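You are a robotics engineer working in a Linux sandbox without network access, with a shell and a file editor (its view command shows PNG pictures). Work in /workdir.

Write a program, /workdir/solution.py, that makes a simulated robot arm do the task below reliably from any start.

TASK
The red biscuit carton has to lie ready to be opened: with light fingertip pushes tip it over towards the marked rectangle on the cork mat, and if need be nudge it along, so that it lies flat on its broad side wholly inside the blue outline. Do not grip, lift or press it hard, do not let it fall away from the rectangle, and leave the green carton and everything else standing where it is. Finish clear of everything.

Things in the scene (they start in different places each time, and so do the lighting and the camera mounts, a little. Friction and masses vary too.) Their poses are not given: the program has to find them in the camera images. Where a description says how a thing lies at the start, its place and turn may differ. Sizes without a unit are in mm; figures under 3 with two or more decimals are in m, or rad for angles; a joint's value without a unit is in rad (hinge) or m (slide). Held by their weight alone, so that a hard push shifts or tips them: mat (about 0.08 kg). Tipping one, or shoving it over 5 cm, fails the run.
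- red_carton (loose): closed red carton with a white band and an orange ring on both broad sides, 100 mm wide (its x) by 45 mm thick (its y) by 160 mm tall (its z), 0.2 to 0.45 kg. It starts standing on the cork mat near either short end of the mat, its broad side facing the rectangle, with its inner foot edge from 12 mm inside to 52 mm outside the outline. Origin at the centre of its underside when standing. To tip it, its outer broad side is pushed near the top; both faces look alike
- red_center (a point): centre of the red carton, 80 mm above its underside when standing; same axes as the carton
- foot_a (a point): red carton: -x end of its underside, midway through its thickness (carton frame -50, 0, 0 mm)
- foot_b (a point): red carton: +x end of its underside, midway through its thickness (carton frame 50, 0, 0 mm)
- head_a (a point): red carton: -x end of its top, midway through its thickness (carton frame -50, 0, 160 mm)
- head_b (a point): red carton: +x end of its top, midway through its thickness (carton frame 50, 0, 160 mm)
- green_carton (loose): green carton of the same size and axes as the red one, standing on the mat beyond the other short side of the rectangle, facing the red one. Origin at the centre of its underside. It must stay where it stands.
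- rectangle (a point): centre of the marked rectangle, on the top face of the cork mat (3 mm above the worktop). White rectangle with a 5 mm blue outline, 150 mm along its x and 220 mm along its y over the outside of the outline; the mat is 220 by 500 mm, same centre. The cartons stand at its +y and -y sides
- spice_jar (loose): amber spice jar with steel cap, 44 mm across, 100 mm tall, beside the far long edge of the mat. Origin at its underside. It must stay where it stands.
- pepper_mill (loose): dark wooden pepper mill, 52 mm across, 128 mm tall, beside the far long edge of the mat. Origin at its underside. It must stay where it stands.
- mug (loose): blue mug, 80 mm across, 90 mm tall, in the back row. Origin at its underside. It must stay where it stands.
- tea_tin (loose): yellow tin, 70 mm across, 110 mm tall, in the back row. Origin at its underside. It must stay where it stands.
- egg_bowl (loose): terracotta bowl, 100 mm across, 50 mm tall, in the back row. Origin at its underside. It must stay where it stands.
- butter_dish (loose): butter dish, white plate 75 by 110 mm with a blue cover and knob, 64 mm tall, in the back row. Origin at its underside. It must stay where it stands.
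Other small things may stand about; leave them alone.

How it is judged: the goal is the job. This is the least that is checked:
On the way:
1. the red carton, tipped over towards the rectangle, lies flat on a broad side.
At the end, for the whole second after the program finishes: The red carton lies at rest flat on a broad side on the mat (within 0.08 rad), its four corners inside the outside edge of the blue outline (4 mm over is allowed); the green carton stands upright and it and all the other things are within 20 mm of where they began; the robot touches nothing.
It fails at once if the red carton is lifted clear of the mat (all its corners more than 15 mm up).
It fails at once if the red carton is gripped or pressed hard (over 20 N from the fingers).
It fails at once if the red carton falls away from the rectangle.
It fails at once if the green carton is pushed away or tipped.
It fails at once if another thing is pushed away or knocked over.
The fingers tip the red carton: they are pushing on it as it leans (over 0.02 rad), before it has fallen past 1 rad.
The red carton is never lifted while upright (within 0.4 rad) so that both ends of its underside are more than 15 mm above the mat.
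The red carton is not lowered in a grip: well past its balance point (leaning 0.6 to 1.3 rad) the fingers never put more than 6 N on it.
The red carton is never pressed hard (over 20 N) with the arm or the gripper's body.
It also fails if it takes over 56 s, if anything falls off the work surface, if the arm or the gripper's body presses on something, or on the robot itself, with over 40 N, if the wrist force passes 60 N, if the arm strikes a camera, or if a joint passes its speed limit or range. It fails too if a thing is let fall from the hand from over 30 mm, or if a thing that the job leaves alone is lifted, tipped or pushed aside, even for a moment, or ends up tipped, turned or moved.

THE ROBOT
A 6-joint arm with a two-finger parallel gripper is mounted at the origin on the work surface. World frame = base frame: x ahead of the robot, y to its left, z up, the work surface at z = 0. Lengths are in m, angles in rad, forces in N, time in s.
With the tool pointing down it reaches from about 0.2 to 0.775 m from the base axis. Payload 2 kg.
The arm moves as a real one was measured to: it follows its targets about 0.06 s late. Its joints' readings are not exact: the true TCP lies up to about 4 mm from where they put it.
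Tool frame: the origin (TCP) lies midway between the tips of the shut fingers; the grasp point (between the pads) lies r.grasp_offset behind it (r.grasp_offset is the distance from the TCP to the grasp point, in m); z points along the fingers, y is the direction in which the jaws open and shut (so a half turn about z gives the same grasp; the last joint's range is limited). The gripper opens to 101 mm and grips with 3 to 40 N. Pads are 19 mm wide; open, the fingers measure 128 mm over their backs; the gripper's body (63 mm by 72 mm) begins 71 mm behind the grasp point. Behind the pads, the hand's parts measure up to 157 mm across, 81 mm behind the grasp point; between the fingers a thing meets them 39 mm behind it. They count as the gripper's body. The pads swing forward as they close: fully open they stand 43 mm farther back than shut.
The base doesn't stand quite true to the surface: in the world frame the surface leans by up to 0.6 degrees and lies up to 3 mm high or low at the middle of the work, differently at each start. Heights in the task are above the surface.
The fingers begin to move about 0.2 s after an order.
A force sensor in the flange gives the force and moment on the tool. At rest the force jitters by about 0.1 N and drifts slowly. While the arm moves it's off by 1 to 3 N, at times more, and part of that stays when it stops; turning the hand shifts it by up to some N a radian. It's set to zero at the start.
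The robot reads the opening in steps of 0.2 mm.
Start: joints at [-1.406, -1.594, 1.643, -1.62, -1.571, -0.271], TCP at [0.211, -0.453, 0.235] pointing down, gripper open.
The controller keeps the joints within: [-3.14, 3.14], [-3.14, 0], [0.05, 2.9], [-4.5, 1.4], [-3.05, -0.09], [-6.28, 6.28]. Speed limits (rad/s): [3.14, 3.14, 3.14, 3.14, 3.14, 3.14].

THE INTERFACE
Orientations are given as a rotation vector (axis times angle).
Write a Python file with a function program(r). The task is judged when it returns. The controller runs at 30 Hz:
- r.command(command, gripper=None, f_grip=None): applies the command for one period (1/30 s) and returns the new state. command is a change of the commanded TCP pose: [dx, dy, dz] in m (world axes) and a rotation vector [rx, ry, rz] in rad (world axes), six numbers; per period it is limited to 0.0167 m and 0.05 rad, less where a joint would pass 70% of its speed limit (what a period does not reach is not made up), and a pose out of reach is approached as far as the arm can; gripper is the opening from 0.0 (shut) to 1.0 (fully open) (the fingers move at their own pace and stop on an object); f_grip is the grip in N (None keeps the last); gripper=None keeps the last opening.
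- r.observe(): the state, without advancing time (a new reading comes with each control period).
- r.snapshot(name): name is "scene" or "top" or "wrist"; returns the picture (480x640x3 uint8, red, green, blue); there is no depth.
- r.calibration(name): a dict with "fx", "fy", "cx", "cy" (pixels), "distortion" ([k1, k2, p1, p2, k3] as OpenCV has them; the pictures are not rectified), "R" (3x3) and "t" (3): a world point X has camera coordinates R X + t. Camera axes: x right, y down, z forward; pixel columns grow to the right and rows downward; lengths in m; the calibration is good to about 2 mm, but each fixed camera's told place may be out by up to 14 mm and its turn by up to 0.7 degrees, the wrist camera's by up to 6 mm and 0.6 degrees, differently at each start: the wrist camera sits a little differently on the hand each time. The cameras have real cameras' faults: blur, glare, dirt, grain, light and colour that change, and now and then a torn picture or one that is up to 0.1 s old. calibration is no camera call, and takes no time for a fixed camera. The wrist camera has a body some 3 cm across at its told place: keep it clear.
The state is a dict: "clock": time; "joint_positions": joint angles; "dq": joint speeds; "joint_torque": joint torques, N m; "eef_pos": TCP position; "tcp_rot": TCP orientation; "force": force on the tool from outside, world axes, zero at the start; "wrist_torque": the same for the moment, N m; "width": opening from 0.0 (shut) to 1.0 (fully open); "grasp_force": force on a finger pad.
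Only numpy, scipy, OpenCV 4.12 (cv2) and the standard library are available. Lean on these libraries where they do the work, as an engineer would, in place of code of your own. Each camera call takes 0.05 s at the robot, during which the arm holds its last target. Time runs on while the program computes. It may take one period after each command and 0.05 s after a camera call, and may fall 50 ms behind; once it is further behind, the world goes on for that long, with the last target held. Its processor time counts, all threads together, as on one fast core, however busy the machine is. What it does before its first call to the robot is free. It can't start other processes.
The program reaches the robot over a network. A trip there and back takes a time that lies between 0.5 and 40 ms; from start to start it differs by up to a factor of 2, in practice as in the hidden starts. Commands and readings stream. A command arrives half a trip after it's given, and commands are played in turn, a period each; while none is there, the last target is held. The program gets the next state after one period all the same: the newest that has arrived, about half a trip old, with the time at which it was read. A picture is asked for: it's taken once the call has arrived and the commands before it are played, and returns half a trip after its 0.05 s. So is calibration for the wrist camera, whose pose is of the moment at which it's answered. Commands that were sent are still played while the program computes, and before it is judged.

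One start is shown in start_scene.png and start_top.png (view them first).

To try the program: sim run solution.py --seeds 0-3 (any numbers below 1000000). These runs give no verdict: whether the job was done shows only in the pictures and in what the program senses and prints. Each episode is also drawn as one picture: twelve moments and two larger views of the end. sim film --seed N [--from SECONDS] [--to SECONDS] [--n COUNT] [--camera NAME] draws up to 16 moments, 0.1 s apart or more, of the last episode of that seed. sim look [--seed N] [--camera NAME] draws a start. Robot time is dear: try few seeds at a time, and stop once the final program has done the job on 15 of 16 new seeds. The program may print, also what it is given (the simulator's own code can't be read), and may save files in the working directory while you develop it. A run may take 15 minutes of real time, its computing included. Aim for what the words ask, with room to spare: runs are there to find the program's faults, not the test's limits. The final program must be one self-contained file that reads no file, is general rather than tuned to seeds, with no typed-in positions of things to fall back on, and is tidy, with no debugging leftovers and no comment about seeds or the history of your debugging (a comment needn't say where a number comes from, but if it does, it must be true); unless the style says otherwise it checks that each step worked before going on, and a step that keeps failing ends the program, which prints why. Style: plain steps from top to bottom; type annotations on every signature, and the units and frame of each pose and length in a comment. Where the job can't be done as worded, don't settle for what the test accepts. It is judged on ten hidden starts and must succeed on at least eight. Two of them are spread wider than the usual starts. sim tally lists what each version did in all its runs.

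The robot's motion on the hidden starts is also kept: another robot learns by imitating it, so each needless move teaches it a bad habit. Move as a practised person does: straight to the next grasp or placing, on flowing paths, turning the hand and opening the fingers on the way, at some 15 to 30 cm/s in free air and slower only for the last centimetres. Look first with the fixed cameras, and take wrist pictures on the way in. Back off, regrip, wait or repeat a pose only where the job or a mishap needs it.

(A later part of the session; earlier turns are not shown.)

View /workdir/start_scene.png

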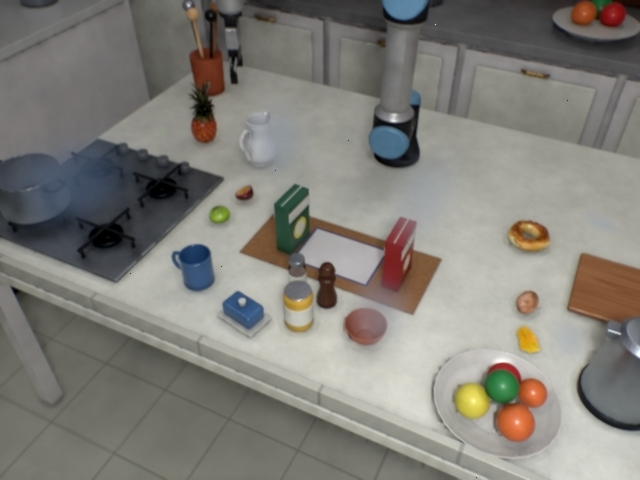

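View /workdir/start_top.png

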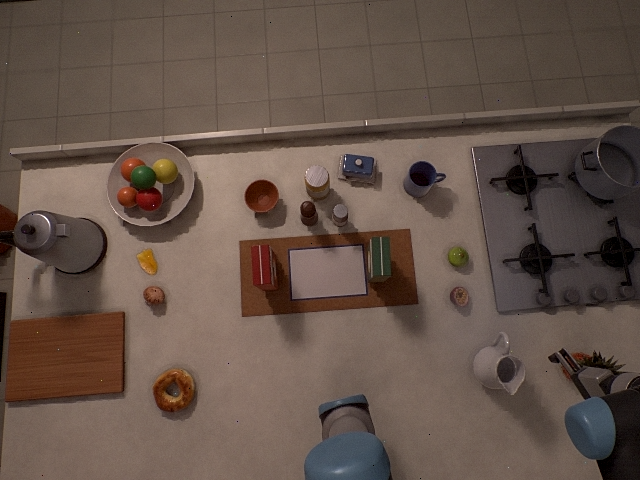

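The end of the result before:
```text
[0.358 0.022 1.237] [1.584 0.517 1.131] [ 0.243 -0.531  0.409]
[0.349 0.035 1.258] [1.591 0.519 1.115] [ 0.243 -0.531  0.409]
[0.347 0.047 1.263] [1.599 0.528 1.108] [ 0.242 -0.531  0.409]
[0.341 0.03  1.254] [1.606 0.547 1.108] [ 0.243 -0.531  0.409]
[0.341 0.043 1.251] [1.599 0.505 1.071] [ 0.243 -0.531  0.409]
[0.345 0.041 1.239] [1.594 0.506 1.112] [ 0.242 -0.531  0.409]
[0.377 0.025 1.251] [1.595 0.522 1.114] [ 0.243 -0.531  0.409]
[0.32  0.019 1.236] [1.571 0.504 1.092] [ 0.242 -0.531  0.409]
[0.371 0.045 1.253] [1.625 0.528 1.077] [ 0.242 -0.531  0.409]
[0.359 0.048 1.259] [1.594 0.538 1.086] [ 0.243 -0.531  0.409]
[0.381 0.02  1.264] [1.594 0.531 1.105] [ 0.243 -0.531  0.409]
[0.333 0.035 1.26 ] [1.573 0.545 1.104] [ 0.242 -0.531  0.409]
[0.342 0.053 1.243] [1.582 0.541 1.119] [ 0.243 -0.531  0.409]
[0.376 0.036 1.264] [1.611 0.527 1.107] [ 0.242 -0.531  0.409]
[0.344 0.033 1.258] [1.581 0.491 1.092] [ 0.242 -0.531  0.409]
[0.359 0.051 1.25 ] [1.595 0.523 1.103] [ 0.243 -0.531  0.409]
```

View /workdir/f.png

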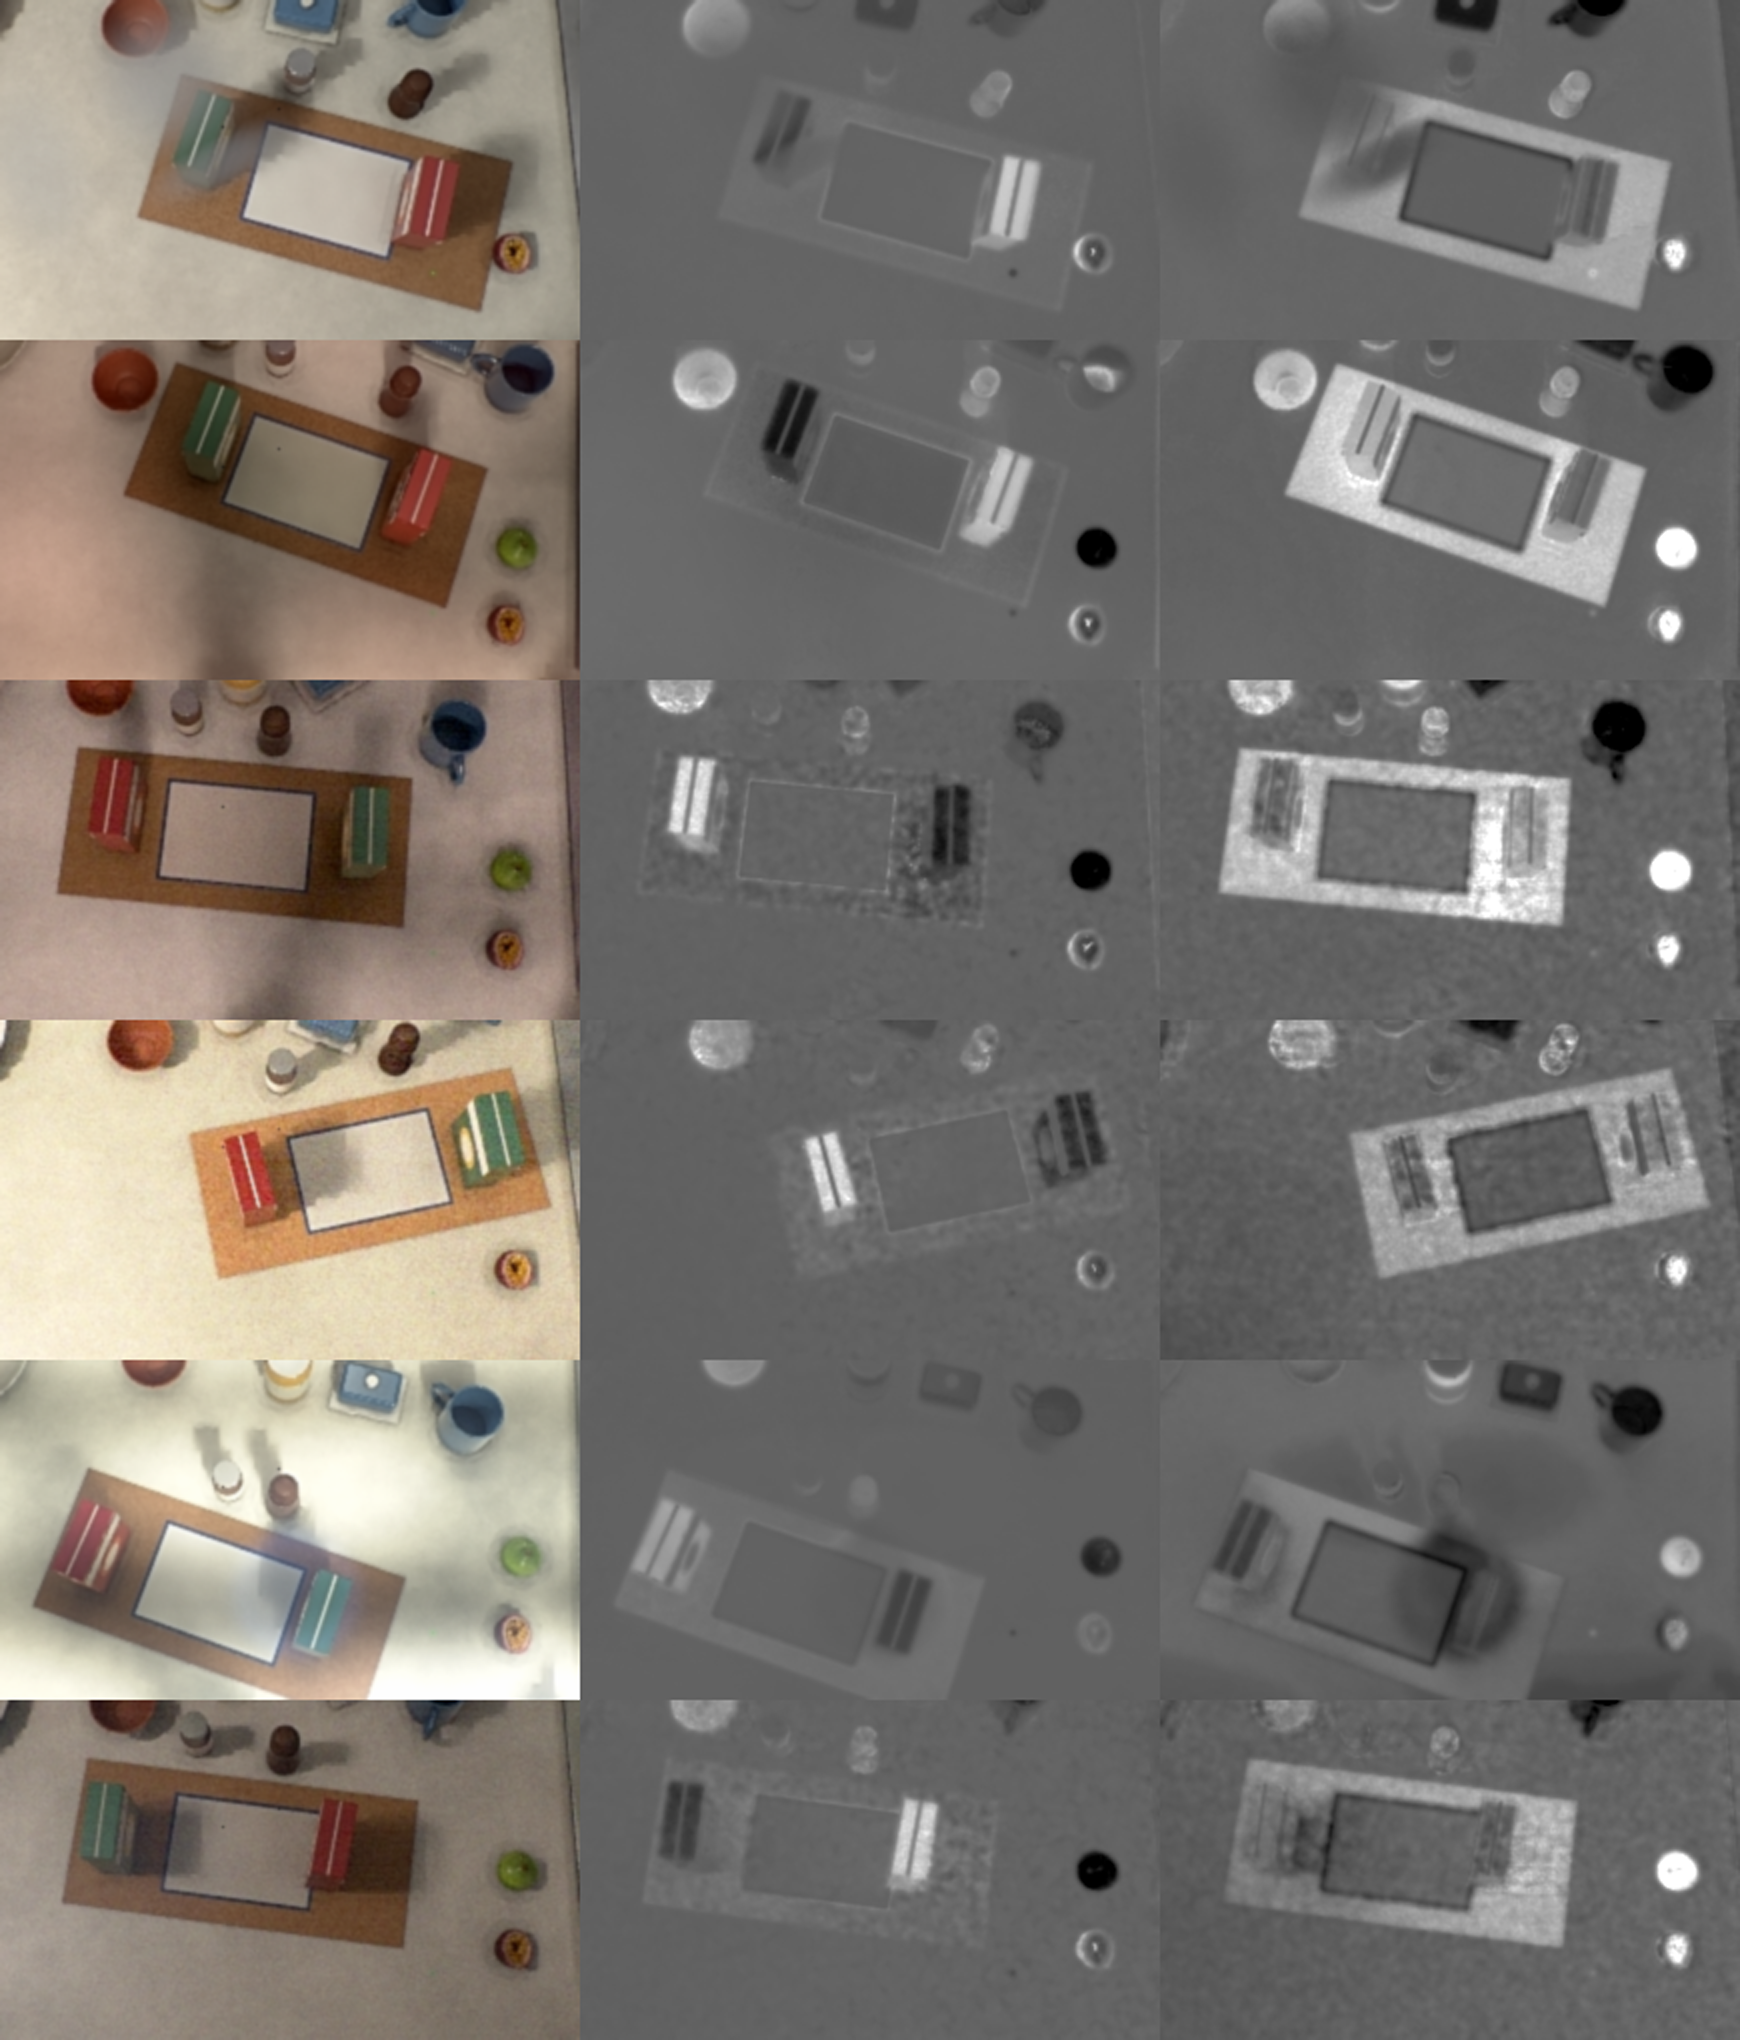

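```bash
cd /workdir; cat > vision.py <<'E'
"""Tip the red carton over with two fingertips and nudge it into the blue outline.

Units are m, rad and s. The world frame is the robot's base frame.
A planar pose is (x, y, heading) in the world frame. Its own axes are "ahead" (along the
heading, the way the carton is to fall) and "left".
"""
from dataclasses import dataclass
from typing import Any, Callable

import cv2
import numpy as np
from scipy.interpolate import CubicSpline
from scipy.ndimage import gaussian_filter1d, map_coordinates
from scipy.optimize import least_squares
from scipy.spatial.transform import Rotation

Array = np.ndarray

# Sizes as (ahead, left[, up]), m.
STANDING = np.array([0.045, 0.100, 0.160])
LYING = np.array([0.160, 0.100, 0.045])
OUTLINE = np.array([0.220, 0.150])      # over the outside of the blue line
WHITE = OUTLINE - 2 * 0.005             # the white field inside it
MAT = np.array([0.500, 0.220])
MAT_TOP = 0.003                         # world z of the mat's top face, m
SEAM = 0.005                            # width of the white seam on the carton's top, m


class StepFailed(Exception):
    """A step did not work and the program cannot go on."""


# ---------------------------------------------------------------- planar geometry

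def to_world(pose: Array, points: Array) -> Array:
    """Points (..., 2) in a planar pose's own frame -> world x, y, m."""
    c, s = np.cos(pose[2]), np.sin(pose[2])
    return np.asarray(points) @ np.array([[c, s], [-s, c]]) + pose[:2]


def compose(pose: Array, offset: Array) -> Array:
    """The planar pose that lies at offset (ahead, left, turn) from pose."""
    return np.append(to_world(pose, offset[:2]), pose[2] + offset[2])


def relative(frame: Array, pose: Array) -> Array:
    """The offset (ahead, left, turn) of pose from frame."""
    return np.append(to_world(np.array([0, 0, -frame[2]]), pose[:2] - frame[:2]), pose[2] - frame[2])


def corners(size: Array) -> Array:
    """Corners (4, 2) of a centred rectangle, anticlockwise from above, m."""
    return np.array([[1, 1], [-1, 1], [-1, -1], [1, -1]]) * size[:2] / 2


def at_height(points: Array, z: float) -> Array:
    """World points (..., 2) -> (..., 3) at height z, m."""
    return np.concatenate([points, np.full(points.shape[:-1] + (1,), z)], axis=-1)


def margin(offset: Array) -> float:
    """Least distance, m, of the lying carton's corners inside the outline, given its offset from it."""
    return float((OUTLINE / 2 - np.abs(to_world(offset, corners(LYING)))).min())


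# ---------------------------------------------------------------- vision

@dataclass
class View:
    """One picture as feature maps, with its camera's calibration."""
    calibration: dict
    redness: Array      # high on the red carton, about 0 on cork, white and grey
    paleness: Array     # log of blue and green: low on cork and on the blue line

    def project(self, points: Array) -> Array:
        """World points (..., 3), m -> pixels (..., 2)."""
        cal = self.calibration
        k1, k2, p1, p2, k3 = cal["distortion"]
        cam = points @ cal["R"].T + cal["t"]
        x, y = (np.clip(cam[..., i] / np.maximum(cam[..., 2], 1e-3), -1.3, 1.3) for i in (0, 1))
        r2 = x * x + y * y
        radial = 1 + r2 * (k1 + r2 * (k2 + r2 * k3))
        u = x * radial + 2 * p1 * x * y + p2 * (r2 + 2 * x * x)
        v = y * radial + 2 * p2 * x * y + p1 * (r2 + 2 * y * y)
        return np.stack([cal["fx"] * u + cal["cx"], cal["fy"] * v + cal["cy"]], axis=-1)


def make_view(picture: Array, calibration: dict) -> View:
    rgb = cv2.GaussianBlur(picture.astype(np.float32), (0, 0), 0.8)
    sample = rgb[::8, ::8].reshape(-1, 3)
    white = np.median(sample[sample[:, 2] >= np.percentile(sample[:, 2], 70)], axis=0)
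    red, green, blue = (channel / level for channel, level in zip(cv2.split(rgb), np.maximum(white, 1)))
    redness = np.minimum(red - green, red - 2 * green + blue) / (red + green + blue + 0.2)
    return View(calibration, redness, np.log(green + blue + 0.1))


def search(view: View, feature: Array, z: float, guess: Array, reach: tuple[float, float, float],
           layers: list[tuple[Array, float]], cell: float) -> tuple[Array, float]:
    """Match a flat pattern at world height z, within reach (ahead, left, turn) of the guessed pose.

    The pattern is centred rectangles (size in m, value), largest first; cell is the grid step, m.
    Returns the best planar pose and its correlation.
    """
    half = np.round(layers[0][0][:2] / 2 / cell).astype(int)
    span = np.round(np.array(reach[:2]) / cell).astype(int)
    def grid(n: Array) -> Array:
        return np.stack(np.mgrid[-n[0]:n[0] + 1, -n[1]:n[1] + 1], axis=-1) * cell
    pattern = np.zeros(2 * half + 1, np.float32)
    for size, value in layers:
        pattern[(np.abs(grid(half)) <= size[:2] / 2 + cell / 2).all(axis=-1) & True] = value
    radius = int(np.hypot(*(half + span))) + 1
    pixels = view.project(at_height(to_world(guess, grid(np.array([radius, radius]))), z))
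    plan = cv2.remap(feature, pixels.astype(np.float32), None, cv2.INTER_LINEAR, borderMode=cv2.BORDER_REPLICATE)
    window = grid(half + span) / cell
    best, best_score = guess, -1.0
    for turn in np.linspace(-reach[2], reach[2], 2 * int(np.ceil(reach[2] / 0.06)) + 1):
        cells = to_world(np.array([radius, radius, turn]), window)[..., ::-1].astype(np.float32)
        scores = cv2.matchTemplate(cv2.remap(plan, cells, None, cv2.INTER_LINEAR), pattern, cv2.TM_CCOEFF_NORMED)
        _, score, _, (column, row) = cv2.minMaxLoc(scores)
        if score > best_score:
            turned = guess + [0, 0, turn]
            best, best_score = compose(turned, np.append((np.array([row, column]) - span) * cell, 0)), score
    return best, best_score


def box_points(size: Array) -> Array:
    """The eight corners (8, 3) of a box standing on the mat, in its own frame, m."""
    return np.vstack([at_height(corners(size), 0.0), at_height(corners(size), size[2])])


def place(state: Array, points: Array) -> Array:
    """Model points (n, 3) -> world, for state (x, y, heading, world z of the mat's top)."""
    return np.column_stack([to_world(state, points[:, :2]), points[:, 2] + state[3]])


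def ring(points: Array) -> list[tuple[Array, Array]]:
    return list(zip(points, np.roll(points, -1, axis=0)))


def fit_edges(view: View, feature: Array, edges: list[tuple[Array, Array]], guess: Array, contrast: float,
              first_reach: float) -> tuple[Array, float, float]:
    """Fit model edges (ends in the model's frame, m; feature higher on their left) to the picture."""
    starts, steps = [], []
    for a, b in edges:
        count = max(3, int(np.linalg.norm(b - a) / 0.008))
        starts.append(a + np.linspace(0.08, 0.92, count)[:, None] * (b - a))
        steps.append(np.tile((b - a) / np.linalg.norm(b - a) * 0.001, (count, 1)))
    points, steps = np.vstack(starts), np.vstack(steps)
    state = np.append(guess, MAT_TOP)
    for reach in (first_reach, first_reach / 2, 0.003):
        pixels = view.project(place(state, points))
        along = view.project(place(state, points + steps)) - pixels
        scale = np.median(np.linalg.norm(along, axis=1)) / 0.001     # pixels per m
        along /= np.linalg.norm(along, axis=1, keepdims=True)
        normal = np.column_stack([along[:, 1], -along[:, 0]])
        limit = max(2.0, reach * scale)
        offsets = np.arange(-np.ceil(limit) - 1, np.ceil(limit) + 1.01, 0.5)
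        profile = 0
        for slide in (-0.002 * scale, 0, 0.002 * scale):
            spots = (pixels + slide * along)[:, None] + offsets[None, :, None] * normal[:, None]
            profile = profile + map_coordinates(feature, [spots[..., 1], spots[..., 0]], order=1, cval=np.nan) / 3
        rise = np.nan_to_num(profile[:, 4:] - profile[:, :-4])
        peak = np.clip(rise.argmax(axis=1), 1, rise.shape[1] - 2)
        before, top, after = (rise[np.arange(len(peak)), peak + i] for i in (-1, 0, 1))
        found = (top > contrast) & (top >= before) & (top > after)
        if found.sum() < 12:
            return guess, 0.0, MAT_TOP
        shift = offsets[peak + 2] + 0.25 * (before - after) / np.minimum(before - 2 * top + after, -1e-9)
        targets = pixels + shift[:, None] * normal

        def misses(trial: Array) -> Array:
            return ((view.project(place(trial, points[found])) - targets[found]) * normal[found]).sum(axis=1)

        def residuals(trial: Array) -> Array:
            return np.append(misses(trial), (trial[3] - MAT_TOP) / 0.02)

        state = least_squares(residuals, state, loss="cauchy", f_scale=0.7, x_scale=[1, 1, 10, 3], max_nfev=8).x
    return state[:3], float((np.abs(misses(state)) < 1.5).sum() / len(points)), state[3]


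def rectangle_edges() -> list:
    return ring(at_height(corners(WHITE), 0.0)) + ring(at_height(corners(MAT), 0.0)[::-1])


def carton_edges(view: View, guess: Array, size: Array) -> list:
    box = box_points(size)
    pixels = view.project(place(np.append(guess, MAT_TOP), box)).astype(np.float32)
    edges = ring(box[cv2.convexHull(pixels, clockwise=True, returnPoints=False).ravel()])
    if size is STANDING:
        edges += ring(at_height(corners(np.array([SEAM, size[1]])), size[2])[::-1])[::2]
    return edges


def find_carton(view: View, guess: Array, size: Array, reach: tuple) -> tuple:
    rough, score = search(view, view.redness, MAT_TOP + size[2], guess, reach, [(size + 0.03, 0.0), (size, 1.0)], 0.003)
    pose, support, z = fit_edges(view, view.redness, carton_edges(view, rough, size), rough, 0.03, 0.008)
    return pose, score, support, z


def survey(view: View) -> tuple:
    rough, score = search(view, view.paleness, MAT_TOP, np.array([0.5, 0, np.pi / 2]), (0.3, 0.25, 0.8),
                          [(MAT + 0.04, 1.0), (MAT, 0.0), (WHITE, 1.0)], 0.007)
    rectangle, support, z = fit_edges(view, view.paleness, rectangle_edges(), rough, 0.1, 0.014)
    out = []
    for turn in (0, -np.pi):
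        frame = rectangle + [0, 0, turn]
        out.append((frame, *find_carton(view, compose(frame, np.array([-0.15, 0, 0])), STANDING, (0.06, 0.05, 0.35))))
    return (score, support, z), sorted(out, key=lambda o: -o[2])
E
cat > t1.py <<'E'
import pickle,glob,time
from vision import *
cv2.setNumThreads(1)
np.set_printoptions(precision=3,suppress=True,linewidth=200)
fs=sorted(glob.glob("data/c*.pkl"),key=lambda f:f.split('_')[1])
T=[]
for f in fs:
  d=pickle.load(open(f,'rb'))
  for k in range(2):
    t=time.process_time()
    v=make_view(d["top"][k],d["top_cal"]); s,o=survey(v); t=time.process_time()-t
    fr,c=o[0][:2]; rel=relative(fr,c)
    ly=compose(rel,np.array([0.0225+0.08,0,0]))
    print(np.array(s),fr,np.array(o[0][2:]),np.array(o[1][2:4]),"out %.1f lat %.1f yaw %.3f | lying lat %.1f margin %.0f  t %.2f"%(-1e3*(rel[0]+.0225+.11),rel[1]*1e3,rel[2],ly[1]*1e3,margin(ly*[0,1,1])*1e3,t))
  im=cv2.resize(d["top"][k],None,fx=2,fy=2,interpolation=cv2.INTER_CUBIC)
  for pose,E,z in((fr,rectangle_edges(),s[2]),(c,carton_edges(v,c,STANDING),o[0][4])):
    for a,b in E:
      p=v.project(place(np.append(pose,z),np.array([a,b])))*2+.5
      cv2.line(im,*[tuple(int(x*16) for x in q) for q in p],(0,255,255),1,cv2.LINE_AA,4)
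  u=v.project(np.append(fr[:2],0)).astype(int)*2
  T.append(im[u[1]-150:u[1]+150,u[0]-220:u[0]+220])
cv2.imwrite("f.png",np.vstack([np.hstack(T[i:i+4]) for i in range(0,16,4)])[...,::-1])
E
OMP_NUM_THREADS=1 python3 t1.py
```

View /workdir/f.png

```text
[0.741 0.973 0.009] [ 0.528 -0.069  1.27 ] [0.837 0.75  0.016] [0.457 0.   ] out -5.8 lat -2.7 yaw 0.031 | lying lat 0.5 margin 22  t 0.06
[0.744 0.966 0.009] [ 0.528 -0.069  1.27 ] [0.824 0.725 0.009] [0.467 0.   ] out -4.6 lat -3.8 yaw 0.031 | lying lat -0.6 margin 22  t 0.05
[0.729 1.    0.008] [ 0.543 -0.064  1.621] [ 0.824  0.875 -0.001] [0.681 0.   ] out 44.7 lat -4.7 yaw -0.023 | lying lat -7.1 margin 16  t 0.05
[0.731 1.    0.008] [ 0.543 -0.064  1.621] [ 0.826  0.875 -0.   ] [0.684 0.   ] out 44.2 lat -4.7 yaw -0.031 | lying lat -8.0 margin 15  t 0.05
[0.711 0.992 0.011] [ 0.605 -0.087  1.322] [0.82  0.838 0.009] [0.416 0.   ] out 11.6 lat 4.6 yaw -0.024 | lying lat 2.2 margin 21  t 0.05
[0.715 0.996 0.011] [ 0.605 -0.087  1.322] [0.804 0.8   0.007] [0.447 0.   ] out 11.2 lat 3.7 yaw -0.025 | lying lat 1.2 margin 22  t 0.05
[ 0.779  1.    -0.007] [ 0.6   -0.025  1.31 ] [0.767 0.713 0.01 ] [0.374 0.163] out 14.9 lat -5.4 yaw -0.047 | lying lat -10.3 margin 11  t 0.05
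[ 0.771  1.    -0.007] [ 0.6   -0.025  1.31 ] [0.756 0.738 0.01 ] [0.369 0.15 ] out 15.1 lat -5.1 yaw -0.066 | lying lat -11.9 margin 8  t 0.05
[ 0.752  1.    -0.003] [0.503 0.025 1.84 ] [ 0.835  0.825 -0.007] [0.527 0.   ] out 51.4 lat -3.6 yaw -0.033 | lying lat -7.0 margin 15  t 0.05
[ 0.752  1.    -0.003] [0.503 0.025 1.84 ] [ 0.835  0.812 -0.006] [0.533 0.   ] out 51.2 lat -3.4 yaw -0.033 | lying lat -6.8 margin 16  t 0.05
[ 0.726  0.951 -0.005] [ 0.444  0.001 -1.71 ] [ 0.855  0.6   -0.062] [0.616 0.   ] out 18.2 lat -3.1 yaw -0.029 | lying lat -6.1 margin 17  t 0.05
[ 0.726  0.951 -0.005] [ 0.444  0.001 -1.71 ] [ 0.855  0.613 -0.059] [0.622 0.   ] out 17.8 lat -3.3 yaw -0.024 | lying lat -5.7 margin 17  t 0.05
[0.791 1.    0.006] [ 0.577  0.052 -1.639] [0.83  0.825 0.008] [0.373 0.   ] out 27.6 lat 10.7 yaw -0.024 | lying lat 8.3 margin 15  t 0.05
[0.783 1.    0.006] [ 0.577  0.052 -1.639] [0.826 0.738 0.004] [0.331 0.   ] out 28.5 lat 10.5 yaw -0.023 | lying lat 8.2 margin 15  t 0.05
[0.8   1.    0.005] [0.53  0.112 1.412] [ 0.853  0.938 -0.037] [0.412 0.   ] out 25.4 lat -12.0 yaw 0.020 | lying lat -10.0 margin 13  t 0.05
[0.793 1.    0.005] [0.53  0.112 1.411] [ 0.852  0.938 -0.032] [0.397 0.   ] out 25.6 lat -10.8 yaw 0.024 | lying lat -8.4 margin 15  t 0.05
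[0.745 1.    0.008] [ 0.598 -0.031 -1.403] [ 0.838  0.95  -0.009] [0.381 0.   ] out 15.3 lat 11.6 yaw 0.009 | lying lat 12.6 margin 12  t 0.05
[0.779 1.    0.008] [ 0.598 -0.031 -1.403] [ 0.842  0.95  -0.011] [0.379 0.   ] out 15.5 lat 12.3 yaw 0.004 | lying lat 12.7 margin 12  t 0.05
[0.725 1.    0.008] [ 0.592 -0.126 -1.41 ] [ 0.816  0.95  -0.043] [0.378 0.   ] out 42.5 lat 14.8 yaw 0.034 | lying lat 18.3 margin 4  t 0.05
[0.725 1.    0.008] [ 0.592 -0.125 -1.41 ] [ 0.827  0.762 -0.022] [0.367 0.   ] out 41.9 lat 10.5 yaw 0.051 | lying lat 15.8 margin 5  t 0.05
[0.732 0.955 0.001] [ 0.534 -0.069  1.354] [0.849 0.738 0.009] [0.571 0.   ] out -7.3 lat -0.5 yaw 0.037 | lying lat 3.3 margin 19  t 0.05
[0.727 0.955 0.001] [ 0.534 -0.069  1.354] [0.854 0.762 0.012] [0.343 0.   ] out -8.0 lat -0.2 yaw 0.034 | lying lat 3.2 margin 19  t 0.05
[ 0.636  1.    -0.   ] [ 0.445  0.097 -1.848] [ 0.872  0.662 -0.009] [0.659 0.   ] out 49.0 lat -5.0 yaw -0.058 | lying lat -10.9 margin 10  t 0.05
[0.733 1.    0.   ] [ 0.445  0.097 -1.849] [ 0.851  0.625 -0.018] [0.693 0.   ] out 51.0 lat -3.8 yaw -0.056 | lying lat -9.6 margin 11  t 0.05
[0.647 1.    0.004] [0.531 0.096 1.371] [ 0.838  0.85  -0.026] [0.58 0.  ] out 0.7 lat -11.0 yaw -0.078 | lying lat -19.0 margin -0  t 0.05
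[0.646 1.    0.004] [0.531 0.096 1.371] [ 0.838  0.85  -0.038] [0.59 0.  ] out 1.4 lat -13.4 yaw -0.072 | lying lat -20.8 margin -1  t 0.05
[0.715 0.989 0.013] [0.583 0.071 1.425] [ 0.849  0.688 -0.017] [0.61 0.  ] out -3.3 lat -12.9 yaw -0.054 | lying lat -18.5 margin 2  t 0.05
[0.718 0.989 0.013] [0.583 0.071 1.425] [ 0.838  0.812 -0.108] [0.644 0.   ] out 0.8 lat -34.8 yaw -0.054 | lying lat -40.3 margin -20  t 0.05
[0.699 0.951 0.001] [ 0.598 -0.047 -1.844] [0.816 0.75  0.019] [0.484 0.   ] out -5.5 lat -3.0 yaw -0.030 | lying lat -6.1 margin 17  t 0.05
[0.703 0.951 0.001] [ 0.598 -0.047 -1.844] [0.814 0.812 0.009] [0.479 0.   ] out -4.9 lat 0.1 yaw -0.016 | lying lat -1.5 margin 22  t 0.05
[0.778 1.    0.006] [ 0.552  0.112 -1.346] [0.831 0.625 0.007] [0.58 0.  ] out 22.8 lat 1.7 yaw 0.012 | lying lat 3.0 margin 21  t 0.05
[0.697 1.    0.006] [ 0.552  0.112 -1.346] [ 0.826  0.662 -0.004] [0.572 0.   ] out 24.2 lat 5.1 yaw 0.028 | lying lat 7.9 margin 15  t 0.05
```

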